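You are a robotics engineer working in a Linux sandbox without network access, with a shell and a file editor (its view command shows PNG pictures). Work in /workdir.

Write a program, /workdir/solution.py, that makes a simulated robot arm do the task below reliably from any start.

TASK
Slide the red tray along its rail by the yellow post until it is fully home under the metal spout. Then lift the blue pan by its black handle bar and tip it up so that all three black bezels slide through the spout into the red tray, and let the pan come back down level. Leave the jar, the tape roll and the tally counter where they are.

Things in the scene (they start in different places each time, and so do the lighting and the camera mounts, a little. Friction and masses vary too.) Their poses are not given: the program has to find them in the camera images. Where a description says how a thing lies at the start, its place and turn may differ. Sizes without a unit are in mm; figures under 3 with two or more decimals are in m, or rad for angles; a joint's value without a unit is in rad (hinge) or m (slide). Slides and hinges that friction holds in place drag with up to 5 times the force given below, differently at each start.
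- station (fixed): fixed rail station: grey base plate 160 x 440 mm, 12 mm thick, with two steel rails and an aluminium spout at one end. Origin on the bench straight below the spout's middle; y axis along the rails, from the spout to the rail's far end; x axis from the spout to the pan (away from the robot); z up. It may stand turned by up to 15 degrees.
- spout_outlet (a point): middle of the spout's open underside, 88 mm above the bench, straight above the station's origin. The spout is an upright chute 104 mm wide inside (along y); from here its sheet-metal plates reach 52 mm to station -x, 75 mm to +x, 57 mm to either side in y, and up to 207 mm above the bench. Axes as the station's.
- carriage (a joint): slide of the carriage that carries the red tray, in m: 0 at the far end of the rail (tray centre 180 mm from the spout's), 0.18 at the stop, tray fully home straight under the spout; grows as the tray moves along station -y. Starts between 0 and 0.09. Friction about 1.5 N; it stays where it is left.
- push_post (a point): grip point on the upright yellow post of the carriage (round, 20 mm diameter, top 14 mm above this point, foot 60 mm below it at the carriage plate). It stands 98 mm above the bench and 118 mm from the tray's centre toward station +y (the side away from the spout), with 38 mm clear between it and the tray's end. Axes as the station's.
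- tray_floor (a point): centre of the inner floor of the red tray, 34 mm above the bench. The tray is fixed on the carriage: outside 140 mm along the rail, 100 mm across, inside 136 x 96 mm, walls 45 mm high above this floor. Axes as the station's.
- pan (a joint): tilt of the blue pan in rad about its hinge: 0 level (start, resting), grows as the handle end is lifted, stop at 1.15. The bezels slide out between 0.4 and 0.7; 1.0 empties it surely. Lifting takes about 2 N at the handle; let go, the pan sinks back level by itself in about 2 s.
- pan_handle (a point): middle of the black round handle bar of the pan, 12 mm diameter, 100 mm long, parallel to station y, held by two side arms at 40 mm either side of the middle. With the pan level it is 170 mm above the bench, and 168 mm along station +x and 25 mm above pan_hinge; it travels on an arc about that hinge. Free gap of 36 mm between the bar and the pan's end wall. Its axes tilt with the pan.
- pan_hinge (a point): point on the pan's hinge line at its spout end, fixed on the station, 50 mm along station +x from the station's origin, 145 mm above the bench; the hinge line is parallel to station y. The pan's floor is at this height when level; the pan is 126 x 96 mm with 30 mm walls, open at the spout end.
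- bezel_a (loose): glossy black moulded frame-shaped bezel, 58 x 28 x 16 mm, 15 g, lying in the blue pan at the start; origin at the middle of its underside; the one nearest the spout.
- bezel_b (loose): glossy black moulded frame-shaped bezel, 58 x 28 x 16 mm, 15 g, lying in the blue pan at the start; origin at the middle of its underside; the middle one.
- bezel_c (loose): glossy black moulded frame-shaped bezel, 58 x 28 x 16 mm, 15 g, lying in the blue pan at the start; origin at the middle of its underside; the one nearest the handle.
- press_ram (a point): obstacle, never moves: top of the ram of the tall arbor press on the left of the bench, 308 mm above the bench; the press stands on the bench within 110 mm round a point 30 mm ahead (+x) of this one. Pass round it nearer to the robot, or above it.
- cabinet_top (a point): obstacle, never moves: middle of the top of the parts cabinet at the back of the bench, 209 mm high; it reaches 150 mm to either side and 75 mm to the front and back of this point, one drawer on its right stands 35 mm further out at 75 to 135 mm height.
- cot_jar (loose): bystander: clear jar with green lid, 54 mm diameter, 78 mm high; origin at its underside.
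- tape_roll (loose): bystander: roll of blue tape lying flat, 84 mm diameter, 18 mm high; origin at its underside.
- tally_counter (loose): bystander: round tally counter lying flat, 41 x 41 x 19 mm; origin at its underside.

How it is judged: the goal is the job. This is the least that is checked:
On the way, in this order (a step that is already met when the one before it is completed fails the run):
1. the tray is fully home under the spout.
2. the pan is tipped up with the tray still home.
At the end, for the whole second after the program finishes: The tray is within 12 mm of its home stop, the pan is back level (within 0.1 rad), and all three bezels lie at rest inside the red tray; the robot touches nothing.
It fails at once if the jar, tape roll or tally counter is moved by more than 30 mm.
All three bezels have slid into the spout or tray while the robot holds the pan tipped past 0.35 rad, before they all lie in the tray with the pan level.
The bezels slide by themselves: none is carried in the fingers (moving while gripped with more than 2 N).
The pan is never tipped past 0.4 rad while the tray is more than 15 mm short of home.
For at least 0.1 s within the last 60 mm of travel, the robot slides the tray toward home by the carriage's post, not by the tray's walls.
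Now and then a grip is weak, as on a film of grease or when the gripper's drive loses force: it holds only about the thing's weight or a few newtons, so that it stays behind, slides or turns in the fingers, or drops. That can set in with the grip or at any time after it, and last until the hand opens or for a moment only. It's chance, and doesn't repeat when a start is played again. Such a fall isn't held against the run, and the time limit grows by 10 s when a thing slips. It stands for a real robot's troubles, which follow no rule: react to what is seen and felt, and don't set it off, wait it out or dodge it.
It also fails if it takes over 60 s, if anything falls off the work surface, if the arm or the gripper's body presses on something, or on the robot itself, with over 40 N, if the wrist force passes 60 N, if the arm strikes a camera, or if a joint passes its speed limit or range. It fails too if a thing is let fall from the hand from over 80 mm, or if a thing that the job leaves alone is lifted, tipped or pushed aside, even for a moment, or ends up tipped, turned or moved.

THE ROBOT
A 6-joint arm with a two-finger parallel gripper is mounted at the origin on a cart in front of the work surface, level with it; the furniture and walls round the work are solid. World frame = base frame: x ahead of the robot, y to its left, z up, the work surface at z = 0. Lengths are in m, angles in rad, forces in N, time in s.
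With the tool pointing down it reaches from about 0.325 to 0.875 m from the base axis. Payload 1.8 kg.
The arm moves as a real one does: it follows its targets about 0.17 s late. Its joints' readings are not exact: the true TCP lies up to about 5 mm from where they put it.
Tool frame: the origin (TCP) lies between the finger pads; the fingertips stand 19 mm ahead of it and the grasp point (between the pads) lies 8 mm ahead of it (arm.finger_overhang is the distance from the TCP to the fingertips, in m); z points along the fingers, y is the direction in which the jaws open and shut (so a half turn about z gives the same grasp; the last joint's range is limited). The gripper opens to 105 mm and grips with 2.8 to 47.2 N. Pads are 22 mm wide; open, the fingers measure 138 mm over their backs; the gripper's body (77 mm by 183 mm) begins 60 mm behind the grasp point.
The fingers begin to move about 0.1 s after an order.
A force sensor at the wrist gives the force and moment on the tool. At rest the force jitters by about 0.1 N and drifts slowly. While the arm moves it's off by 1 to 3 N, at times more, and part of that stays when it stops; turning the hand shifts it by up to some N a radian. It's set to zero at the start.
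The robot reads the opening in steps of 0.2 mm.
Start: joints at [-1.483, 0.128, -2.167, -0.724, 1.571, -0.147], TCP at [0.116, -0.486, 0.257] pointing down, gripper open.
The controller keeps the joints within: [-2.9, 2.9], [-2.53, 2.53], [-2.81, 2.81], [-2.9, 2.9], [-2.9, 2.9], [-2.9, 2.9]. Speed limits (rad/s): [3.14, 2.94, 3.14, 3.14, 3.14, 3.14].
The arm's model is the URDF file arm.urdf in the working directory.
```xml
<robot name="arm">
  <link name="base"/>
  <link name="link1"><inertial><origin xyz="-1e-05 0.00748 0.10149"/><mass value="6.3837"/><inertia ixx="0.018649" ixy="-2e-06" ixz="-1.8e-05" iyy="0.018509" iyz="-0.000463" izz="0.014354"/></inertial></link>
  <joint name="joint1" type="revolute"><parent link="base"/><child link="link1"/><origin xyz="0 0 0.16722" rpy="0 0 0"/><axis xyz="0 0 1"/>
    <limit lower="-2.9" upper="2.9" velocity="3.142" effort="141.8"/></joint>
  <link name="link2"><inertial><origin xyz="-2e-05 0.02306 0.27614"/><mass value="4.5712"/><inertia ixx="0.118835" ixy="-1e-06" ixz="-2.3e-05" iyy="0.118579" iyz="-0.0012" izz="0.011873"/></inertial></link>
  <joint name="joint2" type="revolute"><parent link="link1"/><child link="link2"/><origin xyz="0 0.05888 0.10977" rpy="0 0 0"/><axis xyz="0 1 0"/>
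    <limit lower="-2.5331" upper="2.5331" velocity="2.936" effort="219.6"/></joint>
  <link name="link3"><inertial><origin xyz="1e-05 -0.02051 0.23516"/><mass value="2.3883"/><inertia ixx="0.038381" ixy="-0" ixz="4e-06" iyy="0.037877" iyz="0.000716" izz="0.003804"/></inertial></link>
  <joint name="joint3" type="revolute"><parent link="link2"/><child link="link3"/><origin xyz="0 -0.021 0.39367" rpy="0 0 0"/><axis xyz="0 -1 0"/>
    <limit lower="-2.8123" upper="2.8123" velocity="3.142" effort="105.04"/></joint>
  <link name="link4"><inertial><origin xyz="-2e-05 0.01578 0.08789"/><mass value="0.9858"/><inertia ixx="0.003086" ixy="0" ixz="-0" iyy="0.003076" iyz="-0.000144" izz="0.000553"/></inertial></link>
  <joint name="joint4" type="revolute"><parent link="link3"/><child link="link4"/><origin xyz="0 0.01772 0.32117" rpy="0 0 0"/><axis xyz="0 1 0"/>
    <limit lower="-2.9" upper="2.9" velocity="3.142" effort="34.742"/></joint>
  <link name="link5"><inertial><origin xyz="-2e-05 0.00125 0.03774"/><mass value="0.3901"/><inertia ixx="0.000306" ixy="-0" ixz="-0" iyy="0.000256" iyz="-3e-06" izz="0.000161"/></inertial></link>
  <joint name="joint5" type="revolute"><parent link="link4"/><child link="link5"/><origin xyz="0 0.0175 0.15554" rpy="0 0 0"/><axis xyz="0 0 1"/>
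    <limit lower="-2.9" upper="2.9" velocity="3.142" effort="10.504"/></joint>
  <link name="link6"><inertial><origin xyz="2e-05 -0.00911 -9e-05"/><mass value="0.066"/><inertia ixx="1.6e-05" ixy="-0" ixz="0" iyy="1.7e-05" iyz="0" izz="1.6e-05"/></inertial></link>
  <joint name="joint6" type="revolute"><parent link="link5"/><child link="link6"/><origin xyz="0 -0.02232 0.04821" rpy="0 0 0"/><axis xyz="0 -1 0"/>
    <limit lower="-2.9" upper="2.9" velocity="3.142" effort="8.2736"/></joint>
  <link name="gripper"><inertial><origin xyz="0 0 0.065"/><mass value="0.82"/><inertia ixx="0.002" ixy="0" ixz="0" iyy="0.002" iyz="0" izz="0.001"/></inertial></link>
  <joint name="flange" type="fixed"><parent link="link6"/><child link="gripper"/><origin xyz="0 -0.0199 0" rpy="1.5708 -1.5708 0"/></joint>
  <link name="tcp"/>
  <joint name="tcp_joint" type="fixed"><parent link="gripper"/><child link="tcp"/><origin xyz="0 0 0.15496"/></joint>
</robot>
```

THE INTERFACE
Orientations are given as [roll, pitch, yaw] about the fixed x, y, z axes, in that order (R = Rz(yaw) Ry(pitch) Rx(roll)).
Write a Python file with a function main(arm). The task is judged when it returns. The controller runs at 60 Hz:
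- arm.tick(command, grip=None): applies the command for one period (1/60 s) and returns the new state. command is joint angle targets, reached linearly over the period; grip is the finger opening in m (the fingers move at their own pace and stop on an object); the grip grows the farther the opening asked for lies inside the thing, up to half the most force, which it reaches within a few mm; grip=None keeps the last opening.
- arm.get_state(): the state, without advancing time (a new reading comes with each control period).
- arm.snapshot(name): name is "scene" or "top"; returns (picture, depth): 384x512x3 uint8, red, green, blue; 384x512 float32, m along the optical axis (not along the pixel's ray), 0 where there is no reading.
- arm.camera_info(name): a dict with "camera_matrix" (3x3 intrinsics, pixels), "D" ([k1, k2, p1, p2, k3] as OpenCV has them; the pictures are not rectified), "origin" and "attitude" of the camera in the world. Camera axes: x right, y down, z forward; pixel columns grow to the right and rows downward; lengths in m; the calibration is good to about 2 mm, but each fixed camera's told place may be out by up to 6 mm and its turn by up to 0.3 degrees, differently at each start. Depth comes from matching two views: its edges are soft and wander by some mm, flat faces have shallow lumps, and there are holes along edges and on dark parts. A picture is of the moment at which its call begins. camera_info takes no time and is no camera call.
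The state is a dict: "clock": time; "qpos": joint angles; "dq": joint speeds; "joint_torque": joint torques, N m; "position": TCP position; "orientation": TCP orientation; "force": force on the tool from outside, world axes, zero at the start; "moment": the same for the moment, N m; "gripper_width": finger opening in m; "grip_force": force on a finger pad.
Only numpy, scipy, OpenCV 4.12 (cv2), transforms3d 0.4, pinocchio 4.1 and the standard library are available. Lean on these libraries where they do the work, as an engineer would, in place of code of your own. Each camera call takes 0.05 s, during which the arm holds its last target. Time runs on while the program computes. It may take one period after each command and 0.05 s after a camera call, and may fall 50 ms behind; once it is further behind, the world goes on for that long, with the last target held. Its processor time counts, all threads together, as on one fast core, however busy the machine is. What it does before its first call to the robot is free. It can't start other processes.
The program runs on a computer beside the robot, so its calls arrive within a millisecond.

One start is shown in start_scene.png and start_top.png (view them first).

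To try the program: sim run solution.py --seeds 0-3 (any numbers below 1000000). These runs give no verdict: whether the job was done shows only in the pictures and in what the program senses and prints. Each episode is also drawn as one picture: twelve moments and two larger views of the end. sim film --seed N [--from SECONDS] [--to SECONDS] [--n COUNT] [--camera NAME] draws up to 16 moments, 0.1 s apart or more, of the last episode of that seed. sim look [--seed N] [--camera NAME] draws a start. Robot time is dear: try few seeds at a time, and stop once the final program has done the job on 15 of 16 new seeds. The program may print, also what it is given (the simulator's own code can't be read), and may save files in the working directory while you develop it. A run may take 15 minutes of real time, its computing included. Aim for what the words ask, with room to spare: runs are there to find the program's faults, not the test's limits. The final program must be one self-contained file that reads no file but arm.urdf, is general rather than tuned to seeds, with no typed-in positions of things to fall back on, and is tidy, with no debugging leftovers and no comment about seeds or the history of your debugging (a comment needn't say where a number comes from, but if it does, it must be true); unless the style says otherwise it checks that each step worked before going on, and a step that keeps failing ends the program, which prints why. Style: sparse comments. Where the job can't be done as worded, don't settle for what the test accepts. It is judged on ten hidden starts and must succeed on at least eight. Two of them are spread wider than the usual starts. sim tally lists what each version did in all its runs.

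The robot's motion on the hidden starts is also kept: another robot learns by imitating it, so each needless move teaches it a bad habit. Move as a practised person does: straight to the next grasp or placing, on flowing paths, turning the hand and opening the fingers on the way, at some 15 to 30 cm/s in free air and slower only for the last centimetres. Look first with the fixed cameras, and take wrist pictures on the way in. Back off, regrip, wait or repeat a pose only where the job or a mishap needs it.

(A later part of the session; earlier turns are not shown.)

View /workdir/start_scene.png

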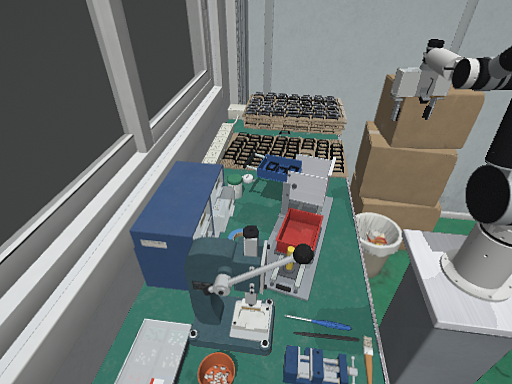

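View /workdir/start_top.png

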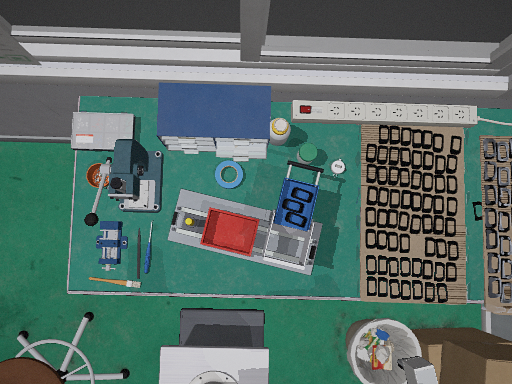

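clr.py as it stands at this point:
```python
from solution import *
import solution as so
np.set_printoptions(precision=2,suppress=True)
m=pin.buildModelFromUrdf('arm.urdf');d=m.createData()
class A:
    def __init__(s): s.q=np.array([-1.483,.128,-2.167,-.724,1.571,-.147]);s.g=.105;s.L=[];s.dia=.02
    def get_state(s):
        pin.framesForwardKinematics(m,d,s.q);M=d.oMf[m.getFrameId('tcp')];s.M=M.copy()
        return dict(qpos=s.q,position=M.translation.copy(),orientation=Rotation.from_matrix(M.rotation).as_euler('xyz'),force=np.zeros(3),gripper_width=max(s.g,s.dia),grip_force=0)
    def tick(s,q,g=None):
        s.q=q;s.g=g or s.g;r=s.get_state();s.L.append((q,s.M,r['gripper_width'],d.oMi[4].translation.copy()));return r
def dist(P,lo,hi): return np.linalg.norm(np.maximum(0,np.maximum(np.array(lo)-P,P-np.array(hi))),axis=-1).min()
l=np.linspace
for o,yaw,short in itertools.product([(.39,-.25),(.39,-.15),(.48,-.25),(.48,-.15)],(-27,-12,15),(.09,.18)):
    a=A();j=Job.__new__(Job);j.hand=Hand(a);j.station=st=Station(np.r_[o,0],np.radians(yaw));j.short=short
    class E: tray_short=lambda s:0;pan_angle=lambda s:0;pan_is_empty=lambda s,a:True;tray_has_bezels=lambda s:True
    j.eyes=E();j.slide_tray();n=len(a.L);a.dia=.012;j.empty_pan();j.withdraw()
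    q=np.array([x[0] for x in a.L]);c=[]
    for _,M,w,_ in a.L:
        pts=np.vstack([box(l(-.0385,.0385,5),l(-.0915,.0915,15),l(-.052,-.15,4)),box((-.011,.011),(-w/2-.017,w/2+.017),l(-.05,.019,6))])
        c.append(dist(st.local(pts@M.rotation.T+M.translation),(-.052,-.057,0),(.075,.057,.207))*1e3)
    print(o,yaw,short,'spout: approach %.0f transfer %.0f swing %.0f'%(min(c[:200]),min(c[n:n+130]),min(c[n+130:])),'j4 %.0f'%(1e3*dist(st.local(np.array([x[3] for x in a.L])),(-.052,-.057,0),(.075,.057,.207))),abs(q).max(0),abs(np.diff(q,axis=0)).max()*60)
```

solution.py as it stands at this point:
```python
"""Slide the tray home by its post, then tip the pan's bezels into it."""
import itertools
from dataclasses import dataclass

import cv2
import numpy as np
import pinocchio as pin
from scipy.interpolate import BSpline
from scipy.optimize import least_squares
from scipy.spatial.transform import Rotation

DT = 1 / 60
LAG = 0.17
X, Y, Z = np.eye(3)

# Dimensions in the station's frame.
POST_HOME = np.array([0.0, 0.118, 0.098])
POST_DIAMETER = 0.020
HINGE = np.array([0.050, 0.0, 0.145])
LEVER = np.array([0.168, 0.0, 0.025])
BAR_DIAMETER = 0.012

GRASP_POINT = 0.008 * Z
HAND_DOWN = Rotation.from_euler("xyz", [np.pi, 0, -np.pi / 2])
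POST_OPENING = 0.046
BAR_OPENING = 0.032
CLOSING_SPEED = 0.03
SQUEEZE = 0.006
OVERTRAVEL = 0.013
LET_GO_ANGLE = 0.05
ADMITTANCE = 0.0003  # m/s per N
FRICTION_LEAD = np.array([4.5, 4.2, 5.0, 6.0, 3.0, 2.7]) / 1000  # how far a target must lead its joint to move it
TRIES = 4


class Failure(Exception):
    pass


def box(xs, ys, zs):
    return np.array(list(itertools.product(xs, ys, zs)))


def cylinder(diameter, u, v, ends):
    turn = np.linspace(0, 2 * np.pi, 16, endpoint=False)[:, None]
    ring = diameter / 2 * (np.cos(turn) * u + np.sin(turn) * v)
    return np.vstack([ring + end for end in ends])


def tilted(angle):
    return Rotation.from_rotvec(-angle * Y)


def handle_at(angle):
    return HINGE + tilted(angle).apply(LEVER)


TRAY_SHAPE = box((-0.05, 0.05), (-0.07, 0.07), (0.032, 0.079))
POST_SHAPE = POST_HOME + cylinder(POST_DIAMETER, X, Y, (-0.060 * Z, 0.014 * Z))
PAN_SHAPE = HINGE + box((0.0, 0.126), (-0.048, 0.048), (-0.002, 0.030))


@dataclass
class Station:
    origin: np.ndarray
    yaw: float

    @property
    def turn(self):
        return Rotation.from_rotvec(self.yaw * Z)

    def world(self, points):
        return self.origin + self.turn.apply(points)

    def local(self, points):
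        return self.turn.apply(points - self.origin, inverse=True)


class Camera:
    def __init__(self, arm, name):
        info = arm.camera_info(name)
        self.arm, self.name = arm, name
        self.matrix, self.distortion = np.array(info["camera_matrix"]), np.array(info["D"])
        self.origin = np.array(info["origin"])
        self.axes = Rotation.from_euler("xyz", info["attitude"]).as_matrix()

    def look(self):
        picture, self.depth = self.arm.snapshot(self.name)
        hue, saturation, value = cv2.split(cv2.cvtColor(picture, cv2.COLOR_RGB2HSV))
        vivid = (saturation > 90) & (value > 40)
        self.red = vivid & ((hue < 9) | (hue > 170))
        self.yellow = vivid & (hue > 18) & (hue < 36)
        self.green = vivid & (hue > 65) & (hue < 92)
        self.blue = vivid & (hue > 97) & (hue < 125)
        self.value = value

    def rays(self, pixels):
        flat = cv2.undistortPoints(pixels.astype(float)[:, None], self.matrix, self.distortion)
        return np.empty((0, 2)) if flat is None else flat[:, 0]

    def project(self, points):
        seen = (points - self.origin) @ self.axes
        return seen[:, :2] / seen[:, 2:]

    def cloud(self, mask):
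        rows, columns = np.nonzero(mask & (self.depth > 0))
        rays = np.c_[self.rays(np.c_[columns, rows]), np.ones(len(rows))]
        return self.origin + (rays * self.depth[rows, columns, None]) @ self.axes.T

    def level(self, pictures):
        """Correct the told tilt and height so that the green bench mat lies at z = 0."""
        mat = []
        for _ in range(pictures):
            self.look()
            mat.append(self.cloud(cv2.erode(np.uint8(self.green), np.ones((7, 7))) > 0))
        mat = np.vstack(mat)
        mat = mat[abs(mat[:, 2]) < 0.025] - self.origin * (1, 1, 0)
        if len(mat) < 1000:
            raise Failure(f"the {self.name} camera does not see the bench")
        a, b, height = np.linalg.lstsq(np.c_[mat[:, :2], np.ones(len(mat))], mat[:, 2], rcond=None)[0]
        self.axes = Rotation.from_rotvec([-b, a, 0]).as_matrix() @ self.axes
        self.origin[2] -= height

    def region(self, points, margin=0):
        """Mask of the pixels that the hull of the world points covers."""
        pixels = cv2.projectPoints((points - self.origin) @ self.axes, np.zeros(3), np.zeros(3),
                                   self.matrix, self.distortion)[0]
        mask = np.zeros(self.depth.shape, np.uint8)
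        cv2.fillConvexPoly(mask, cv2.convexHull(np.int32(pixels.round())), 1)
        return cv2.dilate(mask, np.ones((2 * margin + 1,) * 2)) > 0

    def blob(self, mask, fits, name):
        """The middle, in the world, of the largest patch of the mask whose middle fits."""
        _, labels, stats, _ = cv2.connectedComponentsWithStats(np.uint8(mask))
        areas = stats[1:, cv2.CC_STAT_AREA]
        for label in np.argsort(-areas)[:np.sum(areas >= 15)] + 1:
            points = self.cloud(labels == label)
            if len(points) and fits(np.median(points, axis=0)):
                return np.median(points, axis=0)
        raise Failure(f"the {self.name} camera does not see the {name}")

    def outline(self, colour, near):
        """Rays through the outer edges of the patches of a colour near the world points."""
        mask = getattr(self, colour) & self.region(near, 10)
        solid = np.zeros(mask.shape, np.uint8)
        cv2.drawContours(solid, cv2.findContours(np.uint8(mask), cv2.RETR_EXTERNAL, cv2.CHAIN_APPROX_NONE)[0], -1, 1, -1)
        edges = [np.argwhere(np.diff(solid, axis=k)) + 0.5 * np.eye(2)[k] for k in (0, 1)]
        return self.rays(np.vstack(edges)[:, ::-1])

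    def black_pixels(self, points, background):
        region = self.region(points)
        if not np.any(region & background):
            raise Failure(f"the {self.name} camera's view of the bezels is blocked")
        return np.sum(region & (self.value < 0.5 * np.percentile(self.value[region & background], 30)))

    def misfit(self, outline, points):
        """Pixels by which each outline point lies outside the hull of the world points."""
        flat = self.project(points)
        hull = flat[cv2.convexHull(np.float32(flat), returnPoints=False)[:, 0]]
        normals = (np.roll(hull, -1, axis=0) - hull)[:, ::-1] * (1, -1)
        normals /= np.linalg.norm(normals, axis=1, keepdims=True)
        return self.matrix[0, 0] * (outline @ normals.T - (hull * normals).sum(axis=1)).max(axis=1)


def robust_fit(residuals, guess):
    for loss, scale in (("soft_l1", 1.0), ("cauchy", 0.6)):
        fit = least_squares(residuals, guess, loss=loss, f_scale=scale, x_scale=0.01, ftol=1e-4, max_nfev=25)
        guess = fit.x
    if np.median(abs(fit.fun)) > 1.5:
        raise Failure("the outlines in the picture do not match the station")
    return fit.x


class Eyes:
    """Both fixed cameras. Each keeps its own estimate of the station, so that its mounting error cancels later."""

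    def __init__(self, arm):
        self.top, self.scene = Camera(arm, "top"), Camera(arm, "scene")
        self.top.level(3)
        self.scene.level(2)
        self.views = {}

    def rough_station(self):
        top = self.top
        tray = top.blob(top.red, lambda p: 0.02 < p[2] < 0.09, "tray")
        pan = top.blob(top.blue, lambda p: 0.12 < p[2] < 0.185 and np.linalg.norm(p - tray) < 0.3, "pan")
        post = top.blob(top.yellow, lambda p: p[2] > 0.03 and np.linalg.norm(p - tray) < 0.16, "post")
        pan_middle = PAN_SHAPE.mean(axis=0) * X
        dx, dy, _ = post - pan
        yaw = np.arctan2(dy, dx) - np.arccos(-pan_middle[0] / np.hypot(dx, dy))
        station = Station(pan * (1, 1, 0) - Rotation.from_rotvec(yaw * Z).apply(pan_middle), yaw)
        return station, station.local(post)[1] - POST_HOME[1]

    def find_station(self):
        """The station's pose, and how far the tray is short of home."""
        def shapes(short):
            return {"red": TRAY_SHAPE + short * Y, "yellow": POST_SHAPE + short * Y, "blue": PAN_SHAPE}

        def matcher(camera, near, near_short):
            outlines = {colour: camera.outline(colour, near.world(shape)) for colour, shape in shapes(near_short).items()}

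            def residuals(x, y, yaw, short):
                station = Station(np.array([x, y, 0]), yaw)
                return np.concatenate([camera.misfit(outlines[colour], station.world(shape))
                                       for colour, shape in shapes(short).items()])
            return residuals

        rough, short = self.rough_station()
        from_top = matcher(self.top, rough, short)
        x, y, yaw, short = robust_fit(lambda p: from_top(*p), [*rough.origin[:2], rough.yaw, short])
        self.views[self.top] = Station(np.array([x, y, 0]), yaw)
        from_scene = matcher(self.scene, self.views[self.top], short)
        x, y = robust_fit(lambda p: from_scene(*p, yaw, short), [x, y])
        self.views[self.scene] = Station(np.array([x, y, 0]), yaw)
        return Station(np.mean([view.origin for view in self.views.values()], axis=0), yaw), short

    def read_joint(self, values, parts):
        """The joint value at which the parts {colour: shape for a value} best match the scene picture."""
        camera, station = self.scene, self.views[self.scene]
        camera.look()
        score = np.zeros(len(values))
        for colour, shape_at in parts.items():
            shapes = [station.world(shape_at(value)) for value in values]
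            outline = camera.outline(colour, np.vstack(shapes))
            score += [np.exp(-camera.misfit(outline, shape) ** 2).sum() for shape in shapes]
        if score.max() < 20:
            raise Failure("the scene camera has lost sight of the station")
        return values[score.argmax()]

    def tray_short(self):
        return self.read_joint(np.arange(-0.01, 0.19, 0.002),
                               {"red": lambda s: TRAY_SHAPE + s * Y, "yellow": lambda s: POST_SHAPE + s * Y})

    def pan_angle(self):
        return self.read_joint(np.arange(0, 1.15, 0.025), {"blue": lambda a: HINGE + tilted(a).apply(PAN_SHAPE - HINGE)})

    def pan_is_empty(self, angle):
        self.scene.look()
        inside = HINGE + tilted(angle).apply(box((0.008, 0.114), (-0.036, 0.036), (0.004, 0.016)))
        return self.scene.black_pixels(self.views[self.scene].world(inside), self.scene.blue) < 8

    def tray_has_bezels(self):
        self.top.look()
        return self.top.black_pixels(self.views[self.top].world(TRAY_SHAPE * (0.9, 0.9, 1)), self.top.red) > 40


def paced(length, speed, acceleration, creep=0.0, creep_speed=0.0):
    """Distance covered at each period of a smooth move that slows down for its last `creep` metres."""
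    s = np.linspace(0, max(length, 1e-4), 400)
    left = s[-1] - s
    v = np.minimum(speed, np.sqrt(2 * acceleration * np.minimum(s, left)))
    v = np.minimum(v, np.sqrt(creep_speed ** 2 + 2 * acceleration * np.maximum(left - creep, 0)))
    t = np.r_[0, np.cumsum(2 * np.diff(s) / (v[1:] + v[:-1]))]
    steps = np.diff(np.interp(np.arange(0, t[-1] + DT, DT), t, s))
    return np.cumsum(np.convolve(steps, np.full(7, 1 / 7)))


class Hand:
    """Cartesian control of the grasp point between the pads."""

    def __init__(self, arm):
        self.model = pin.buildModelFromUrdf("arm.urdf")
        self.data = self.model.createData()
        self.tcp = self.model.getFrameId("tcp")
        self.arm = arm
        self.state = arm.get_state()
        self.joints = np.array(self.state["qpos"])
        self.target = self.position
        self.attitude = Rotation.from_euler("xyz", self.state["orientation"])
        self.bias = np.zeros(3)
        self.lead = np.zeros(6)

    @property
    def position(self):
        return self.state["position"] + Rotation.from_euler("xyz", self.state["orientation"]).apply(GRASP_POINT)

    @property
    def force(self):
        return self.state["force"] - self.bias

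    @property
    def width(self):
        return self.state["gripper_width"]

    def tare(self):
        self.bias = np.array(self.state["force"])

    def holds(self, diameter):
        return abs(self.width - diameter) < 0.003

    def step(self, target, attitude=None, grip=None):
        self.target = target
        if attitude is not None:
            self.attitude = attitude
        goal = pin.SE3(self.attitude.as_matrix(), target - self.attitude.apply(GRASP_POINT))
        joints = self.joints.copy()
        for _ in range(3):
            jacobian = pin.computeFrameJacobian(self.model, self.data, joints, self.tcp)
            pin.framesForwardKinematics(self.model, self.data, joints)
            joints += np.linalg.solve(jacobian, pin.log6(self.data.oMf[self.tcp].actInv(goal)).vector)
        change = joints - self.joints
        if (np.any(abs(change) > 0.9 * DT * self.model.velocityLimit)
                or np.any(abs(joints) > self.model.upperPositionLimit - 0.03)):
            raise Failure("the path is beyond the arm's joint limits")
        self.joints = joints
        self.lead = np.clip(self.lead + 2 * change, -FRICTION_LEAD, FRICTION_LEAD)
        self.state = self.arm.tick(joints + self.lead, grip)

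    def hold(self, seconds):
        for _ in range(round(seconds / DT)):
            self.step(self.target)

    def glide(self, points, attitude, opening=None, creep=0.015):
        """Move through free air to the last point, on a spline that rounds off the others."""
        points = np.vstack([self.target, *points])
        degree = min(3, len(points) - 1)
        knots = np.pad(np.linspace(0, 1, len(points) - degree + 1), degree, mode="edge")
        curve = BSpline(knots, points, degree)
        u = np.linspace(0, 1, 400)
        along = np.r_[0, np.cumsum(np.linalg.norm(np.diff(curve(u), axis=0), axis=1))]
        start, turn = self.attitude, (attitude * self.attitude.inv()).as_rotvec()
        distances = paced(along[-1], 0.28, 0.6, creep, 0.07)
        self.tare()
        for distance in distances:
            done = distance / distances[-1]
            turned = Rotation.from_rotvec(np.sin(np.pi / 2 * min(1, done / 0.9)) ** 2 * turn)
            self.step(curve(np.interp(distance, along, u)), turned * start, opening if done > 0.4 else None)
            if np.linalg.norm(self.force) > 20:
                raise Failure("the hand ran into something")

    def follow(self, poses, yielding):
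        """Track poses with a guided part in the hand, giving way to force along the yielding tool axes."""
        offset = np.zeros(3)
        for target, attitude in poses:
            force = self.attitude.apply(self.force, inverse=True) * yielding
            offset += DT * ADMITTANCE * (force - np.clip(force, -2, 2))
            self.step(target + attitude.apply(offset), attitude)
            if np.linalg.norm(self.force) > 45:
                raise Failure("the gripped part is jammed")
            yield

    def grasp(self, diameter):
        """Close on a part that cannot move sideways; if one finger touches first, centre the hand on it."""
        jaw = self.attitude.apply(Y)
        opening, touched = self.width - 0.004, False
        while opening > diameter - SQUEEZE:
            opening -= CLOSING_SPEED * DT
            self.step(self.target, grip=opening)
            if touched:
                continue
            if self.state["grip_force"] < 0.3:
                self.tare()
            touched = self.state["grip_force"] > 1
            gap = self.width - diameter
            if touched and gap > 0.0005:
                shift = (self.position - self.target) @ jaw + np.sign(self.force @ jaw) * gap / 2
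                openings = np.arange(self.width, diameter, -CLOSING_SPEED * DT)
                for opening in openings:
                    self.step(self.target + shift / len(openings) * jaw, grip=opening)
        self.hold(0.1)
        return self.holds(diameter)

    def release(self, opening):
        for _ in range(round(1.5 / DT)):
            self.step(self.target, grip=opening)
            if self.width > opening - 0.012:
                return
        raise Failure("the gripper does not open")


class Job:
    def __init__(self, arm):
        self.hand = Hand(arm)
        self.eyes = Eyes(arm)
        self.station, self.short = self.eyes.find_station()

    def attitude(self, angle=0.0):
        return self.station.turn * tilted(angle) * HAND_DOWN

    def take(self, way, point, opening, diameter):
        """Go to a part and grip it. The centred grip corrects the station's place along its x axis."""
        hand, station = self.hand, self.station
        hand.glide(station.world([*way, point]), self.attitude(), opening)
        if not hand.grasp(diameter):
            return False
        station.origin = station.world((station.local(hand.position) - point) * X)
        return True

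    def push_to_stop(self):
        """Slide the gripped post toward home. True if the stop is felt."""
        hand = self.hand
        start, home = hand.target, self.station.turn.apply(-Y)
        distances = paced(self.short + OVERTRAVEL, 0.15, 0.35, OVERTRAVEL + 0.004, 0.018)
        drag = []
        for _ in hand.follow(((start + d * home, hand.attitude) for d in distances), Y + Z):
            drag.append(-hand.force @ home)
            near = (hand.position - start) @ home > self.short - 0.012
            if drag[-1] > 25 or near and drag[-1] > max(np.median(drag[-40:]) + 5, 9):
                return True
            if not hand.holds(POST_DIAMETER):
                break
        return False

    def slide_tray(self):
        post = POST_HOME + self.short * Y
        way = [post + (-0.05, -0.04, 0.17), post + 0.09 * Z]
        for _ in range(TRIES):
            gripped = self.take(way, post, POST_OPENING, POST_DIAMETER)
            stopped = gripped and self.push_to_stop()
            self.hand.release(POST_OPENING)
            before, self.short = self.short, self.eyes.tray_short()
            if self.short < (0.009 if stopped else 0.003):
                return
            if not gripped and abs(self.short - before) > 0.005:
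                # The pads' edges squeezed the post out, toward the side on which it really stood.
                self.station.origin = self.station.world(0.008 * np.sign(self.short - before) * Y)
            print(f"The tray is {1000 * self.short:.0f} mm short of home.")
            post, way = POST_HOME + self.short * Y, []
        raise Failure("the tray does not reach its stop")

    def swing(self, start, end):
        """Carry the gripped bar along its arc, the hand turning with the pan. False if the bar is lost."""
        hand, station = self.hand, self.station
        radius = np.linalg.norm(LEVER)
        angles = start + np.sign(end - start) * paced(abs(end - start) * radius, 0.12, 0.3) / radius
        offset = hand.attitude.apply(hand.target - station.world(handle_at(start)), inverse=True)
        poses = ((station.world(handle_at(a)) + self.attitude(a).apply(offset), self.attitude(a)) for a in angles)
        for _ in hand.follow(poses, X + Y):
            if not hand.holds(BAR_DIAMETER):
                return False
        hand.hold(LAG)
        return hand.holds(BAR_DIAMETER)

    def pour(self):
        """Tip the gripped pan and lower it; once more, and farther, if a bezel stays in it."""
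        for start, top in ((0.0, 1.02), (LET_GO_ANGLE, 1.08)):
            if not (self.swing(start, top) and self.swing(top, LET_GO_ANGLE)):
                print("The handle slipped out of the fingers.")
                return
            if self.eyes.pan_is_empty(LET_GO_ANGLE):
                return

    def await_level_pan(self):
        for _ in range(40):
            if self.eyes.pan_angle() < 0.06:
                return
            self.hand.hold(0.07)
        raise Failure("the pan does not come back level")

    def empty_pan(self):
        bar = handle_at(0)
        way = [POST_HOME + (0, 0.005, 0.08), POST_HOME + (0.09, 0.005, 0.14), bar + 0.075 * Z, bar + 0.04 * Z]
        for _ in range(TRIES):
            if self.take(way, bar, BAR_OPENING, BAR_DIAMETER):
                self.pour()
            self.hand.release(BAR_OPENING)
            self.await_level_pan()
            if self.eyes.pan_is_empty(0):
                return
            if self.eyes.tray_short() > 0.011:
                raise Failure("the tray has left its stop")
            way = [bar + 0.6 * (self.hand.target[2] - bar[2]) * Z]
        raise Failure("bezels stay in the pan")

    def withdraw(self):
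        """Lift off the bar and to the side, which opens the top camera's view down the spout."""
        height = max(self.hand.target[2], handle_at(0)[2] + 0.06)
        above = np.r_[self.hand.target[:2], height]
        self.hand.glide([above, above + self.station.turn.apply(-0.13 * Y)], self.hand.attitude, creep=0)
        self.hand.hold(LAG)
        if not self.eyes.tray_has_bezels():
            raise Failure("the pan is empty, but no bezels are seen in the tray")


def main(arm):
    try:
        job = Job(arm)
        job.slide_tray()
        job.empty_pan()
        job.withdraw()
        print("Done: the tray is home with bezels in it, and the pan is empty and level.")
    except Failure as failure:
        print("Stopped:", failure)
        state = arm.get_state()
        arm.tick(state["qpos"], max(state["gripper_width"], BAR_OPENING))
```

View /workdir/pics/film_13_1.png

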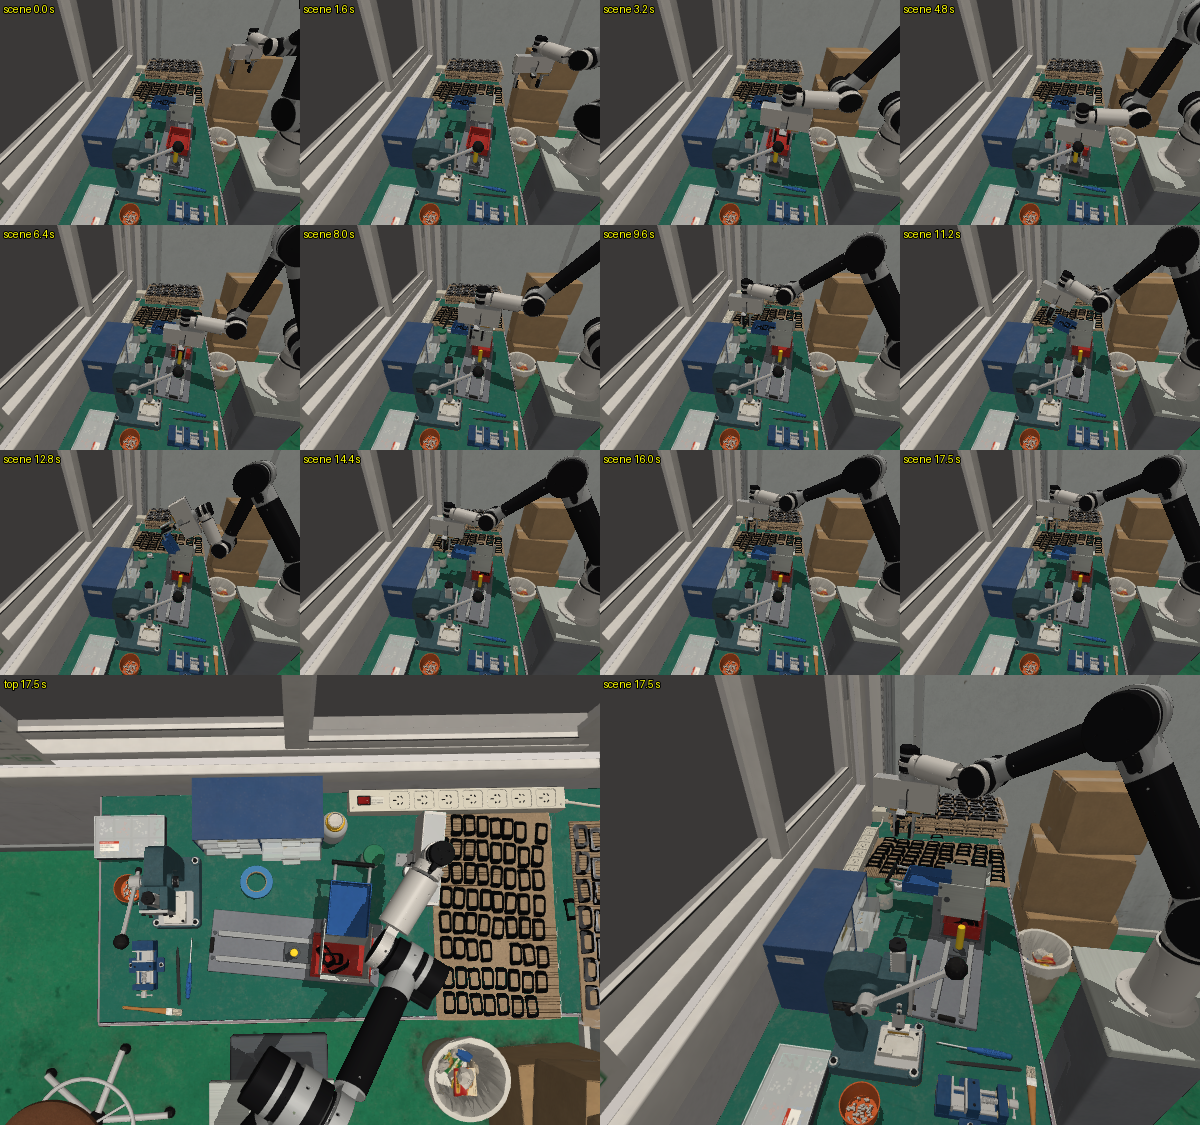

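```bash
cd /workdir; python - <<'E'
s=open('solution.py').read()
def rep(a,b):
    global s
    assert s.count(a)==1,a
    s=s.replace(a,b)
rep('''        self.lead = np.clip(self.lead + 2 * change, -FRICTION_LEAD, FRICTION_LEAD)
        self.state = self.arm.tick(joints + self.lead, grip)
''','''        # The servos trim out joint friction in free air, but not in contact.
        self.lead = np.clip(self.lead + 2 * change, -FRICTION_LEAD, FRICTION_LEAD)
        if self.state["grip_force"] < TOUCH:
            self.trimmed += (self.lead - self.trimmed) * DT / 0.2
        self.state = self.arm.tick(joints + self.lead - self.trimmed, grip)
''')
rep("        self.lead = np.zeros(6)\n","        self.lead = np.zeros(6)\n        self.trimmed = np.zeros(6)\n")
a=s.index("        jaw = self.attitude.apply(Y)\n");b=s.index("    def release")
s=s[:a]+'''        opening = self.width - 0.002
        while opening > diameter - SQUEEZE and self.state["grip_force"] < TOUCH:
            self.tare()
            opening -= DT * (0.04 if opening > diameter + 0.010 else 0.02)
            self.step(self.target, grip=opening)
        gap = self.width - diameter
        if gap > 0.0004:
            jaw, opening = self.attitude.apply(Y), self.width
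            shift = (self.position - self.target) @ jaw + np.sign(self.force @ jaw) * gap / 2
            for _ in range(6):
                self.step(self.target + shift / 6 * jaw, grip=opening)
            self.hold(0.1)
        while opening > diameter - SQUEEZE:
            opening -= DT * 0.04
            self.step(self.target, grip=opening)
        self.hold(0.1)
        return self.holds(diameter)

'''+s[b:]
rep("CLOSING_SPEED = 0.03\nSQUEEZE = 0.006\n","SQUEEZE = 0.005\nTOUCH = 0.6\n")
rep('''        drag = []
''','''        drag, stopped = [], False
''')
rep('''            if drag[-1] > 25 or near and drag[-1] > max(np.median(drag[-40:]) + 5, 9):
                return True
            if not hand.holds(POST_DIAMETER):
                break
        return False
''','''            if drag[-1] > 25 or near and drag[-1] > max(np.median(drag[-40:]) + 5, 9):
                hand.target = hand.position
                return True
            if not hand.holds(POST_DIAMETER):
                break
        return False
''')
rep("drag, stopped = [], False","drag = []")
rep("(-0.05, -0.04, 0.17)","(-0.06, 0.0, 0.18)")
open('solution.py','w').write(s)
c=open('clr.py').read()
c=c.replace("[(.39,-.25),(.39,-.15),(.48,-.25),(.48,-.15)]","[(.42,-.13),(.42,-.03),(.51,-.13),(.51,-.03)]").replace(";j.short=short",";j.short=short;st.origin=st.world(-.13*Y)")
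open('clr.py','w').write(c)
E
python clr.py; cat solution.py wrap.txt > dbg.py; sim run dbg.py --seeds 1-4 | grep -v -e release -e glide
```

```text
(0.42, -0.13) -27 0.09 spout: approach 24 transfer 10 swing 44 j4 117 [1.48 0.77 2.52 2.61 1.86 1.75] 1.4264711639280758
(0.42, -0.13) -27 0.18 spout: approach 32 transfer 10 swing 44 j4 117 [1.48 0.77 2.52 2.61 1.86 1.93] 1.4264729783786922
(0.42, -0.13) -12 0.09 spout: approach 24 transfer 10 swing 44 j4 119 [1.48 0.75 2.53 2.44 2.07 1.49] 1.3215097967408163
(0.42, -0.13) -12 0.18 spout: approach 37 transfer 10 swing 44 j4 119 [1.48 0.75 2.56 2.44 2.07 1.69] 1.3215105192671217
(0.42, -0.13) 15 0.09 spout: approach 64 transfer 9 swing 45 j4 139 [1.48 0.74 2.63 2.04 2.38 0.99] 1.2674123245750568
(0.42, -0.13) 15 0.18 spout: approach 107 transfer 9 swing 45 j4 139 [1.48 0.74 2.71 2.04 2.38 1.2 ] 1.4673920305119514
(0.42, -0.03) -27 0.09 spout: approach 19 transfer 10 swing 45 j4 115 [1.48 0.81 2.6  2.8  1.67 1.97] 1.5661183716951665
(0.42, -0.03) -27 0.18 spout: approach 29 transfer 10 swing 45 j4 115 [1.48 0.81 2.6  2.8  1.67 2.14] 1.566121270240517
(0.42, -0.03) -12 0.09 spout: approach 22 transfer 10 swing 44 j4 118 [1.48 0.77 2.58 2.64 1.91 1.72] 1.4568995075635005
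(0.42, -0.03) -12 0.18 spout: approach 31 transfer 10 swing 44 j4 118 [1.48 0.77 2.6  2.64 1.91 1.91] 1.4569012255432057
(0.42, -0.03) 15 0.09 spout: approach 51 transfer 10 swing 44 j4 126 [1.48 0.7  2.63 2.29 2.26 1.24] 1.3105848962261746
(0.42, -0.03) 15 0.18 spout: approach 92 transfer 10 swing 44 j4 126 [1.48 0.7  2.67 2.29 2.26 1.46] 1.3105858981312402
(0.51, -0.13) -27 0.09 spout: approach 21 transfer 10 swing 44 j4 116 [1.48 0.8  2.4  2.4  1.73 1.8 ] 1.2973994311055481
(0.51, -0.13) -27 0.18 spout: approach 30 transfer 10 swing 44 j4 116 [1.48 0.8  2.42 2.4  1.73 1.95] 1.2973988056381103
(0.51, -0.13) -12 0.09 spout: approach 28 transfer 10 swing 44 j4 118 [1.48 0.81 2.42 2.27 1.96 1.54] 1.2418174904608215
(0.51, -0.13) -12 0.18 spout: approach 57 transfer 10 swing 44 j4 118 [1.48 0.81 2.46 2.27 1.96 1.71] 1.2418171636897846
(0.51, -0.13) 15 0.09 spout: approach 80 transfer 10 swing 46 j4 130 [1.48 0.96 2.44 1.94 2.3  1.05] 1.1109982522030304
(0.51, -0.13) 15 0.18 spout: approach 124 transfer 10 swing 46 j4 130 [1.48 0.96 2.53 1.94 2.3  1.22] 1.1109984009258111
(0.51, -0.03) -27 0.09 spout: approach 16 transfer 10 swing 44 j4 113 [1.48 0.79 2.47 2.51 1.58 1.98] 1.3479367302471346
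(0.51, -0.03) -27 0.18 spout: approach 26 transfer 10 swing 44 j4 113 [1.48 0.79 2.48 2.51 1.58 2.12] 1.3479355217135947
(0.51, -0.03) -12 0.09 spout: approach 19 transfer 10 swing 44 j4 117 [1.48 0.79 2.49 2.4  1.81 1.73] 1.3024779638728834
(0.51, -0.03) -12 0.18 spout: approach 39 transfer 10 swing 44 j4 117 [1.48 0.79 2.52 2.4  1.81 1.89] 1.3024773488040076
(0.51, -0.03) 15 0.09 spout: approach 66 transfer 10 swing 45 j4 122 [1.48 0.86 2.51 2.12 2.18 1.25] 1.1571065657387392
(0.51, -0.03) 15 0.18 spout: approach 114 transfer 10 swing 45 j4 122 [1.48 0.86 2.58 2.12 2.18 1.43] 1.1571066140148023
seed 1: ran (17.68 s)
  peaks (forces smoothed over 0.04 s; joint_speed as a share of its limit): {'wrist_N': 23.08, 'joint_speed': 0.41}
  printed:
    0.25 find_station (Station(origin=array([ 0.45945675, -0.17881589,  0.        ]), yaw=np.float64(-0.11445451525173657)), np.float64(0.1679347649482184)) w 105.3 Fmax 0.0 
    5.12 grasp True w 19.4 Fmax 19.4 
    5.12 take True w 19.4 Fmax 19.4 [ 460.1 -178.9    0. ]
    7.12 push_to_stop True w 19.4 Fmax 25.2 
    7.38 tray_short 0.002 w 41.6 Fmax 0.0 
    10.45 grasp True w 11.6 Fmax 3.0 
    10.45 take True w 11.6 Fmax 4.3 [ 460.1 -178.9    0. ]
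    12.57 swing True w 11.6 Fmax 13.7 
    14.62 swing True w 11.6 Fmax 10.9 
    14.67 black_pixels 1 w 11.6 Fmax 0.0 
    14.90 pan_angle 0.0 w 27.6 Fmax 0.0 
    14.95 black_pixels 1 w 30.6 Fmax 0.0 
    16.28 black_pixels 268 w 32.1 Fmax 0.0 
    Done: the tray is home with bezels in it, and the pan is empty and level.
    data/L0638e.pkl
seed 2: ran (16.47 s)
  peaks (forces smoothed over 0.04 s; joint_speed as a share of its limit): {'wrist_N': 32.68, 'joint_speed': 0.42}
  printed:
    0.25 find_station (Station(origin=array([ 0.42272555, -0.22629883,  0.        ]), yaw=np.float64(-0.3307097578582506)), np.float64(0.09573579330504496)) w 105.3 Fmax 0.0 
    4.75 grasp True w 19.6 Fmax 33.1 
    4.75 take True w 19.6 Fmax 33.1 [ 422.1 -226.1    0. ]
    5.92 push_to_stop True w 19.4 Fmax 33.0 
    6.18 tray_short 0.002 w 41.6 Fmax 0.0 
    9.23 grasp True w 11.6 Fmax 4.0 
    9.23 take True w 11.6 Fmax 4.3 [ 422.2 -226.1    0. ]
    11.35 swing True w 11.6 Fmax 10.3 
    13.40 swing True w 11.6 Fmax 9.6 
    13.45 black_pixels 0 w 11.6 Fmax 0.0 
    13.68 pan_angle 0.0 w 27.6 Fmax 0.0 
    13.73 black_pixels 0 w 30.6 Fmax 0.0 
    15.07 black_pixels 183 w 32.1 Fmax 0.0 
    Done: the tray is home with bezels in it, and the pan is empty and level.
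    data/Lb5ddb.pkl
seed 3: ran (6.37 s)
  peaks (forces smoothed over 0.04 s; joint_speed as a share of its limit): {'wrist_N': 53.42, 'joint_speed': 0.34}
  printed:
    0.25 find_station (Station(origin=array([ 0.44539355, -0.20437525,  0.        ]), yaw=np.float64(-0.20464029913748125)), np.float64(0.1521364883917284)) w 105.3 Fmax 0.0 
    4.93 grasp True w 19.6 Fmax 55.7 
    4.93 take True w 19.6 Fmax 55.7 [ 443.7 -204.     0. ]
    Stopped: the gripped part is jammed
    data/L3c18c.pkl
seed 4: ran (16.65 s)
  peaks (forces smoothed over 0.04 s; joint_speed as a share of its limit): {'wrist_N': 28.24, 'joint_speed': 0.42}
  printed:
    0.25 find_station (Station(origin=array([ 0.44398538, -0.2133702 ,  0.        ]), yaw=np.float64(-0.28486755402159863)), np.float64(0.09664983783528451)) w 105.3 Fmax 0.0 
    4.82 grasp True w 19.6 Fmax 27.4 
    4.82 take True w 19.6 Fmax 27.4 [ 444.9 -213.6    0. ]
    6.08 push_to_stop True w 19.4 Fmax 30.1 
    6.35 tray_short 0.0 w 41.6 Fmax 0.0 
    9.42 grasp True w 11.6 Fmax 3.7 
    9.42 take True w 11.6 Fmax 4.4 [ 444.8 -213.6    0. ]
    11.53 swing True w 11.6 Fmax 13.2 
    13.58 swing True w 11.6 Fmax 8.9 
    13.63 black_pixels 0 w 11.6 Fmax 0.0 
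    13.87 pan_angle 0.0 w 27.6 Fmax 0.0 
    13.92 black_pixels 0 w 30.6 Fmax 0.0 
    15.25 black_pixels 356 w 32.1 Fmax 0.0 
    Done: the tray is home with bezels in it, and the pan is empty and level.
    data/L63a8d.pkl
seed 1 drawn, picture: /workdir/pics/film_17_1.png
seed 2 drawn, picture: /workdir/pics/film_17_2.png
seed 3 drawn, picture: /workdir/pics/film_17_3.png
seed 4 drawn, picture: /workdir/pics/film_17_4.png
4 run
```

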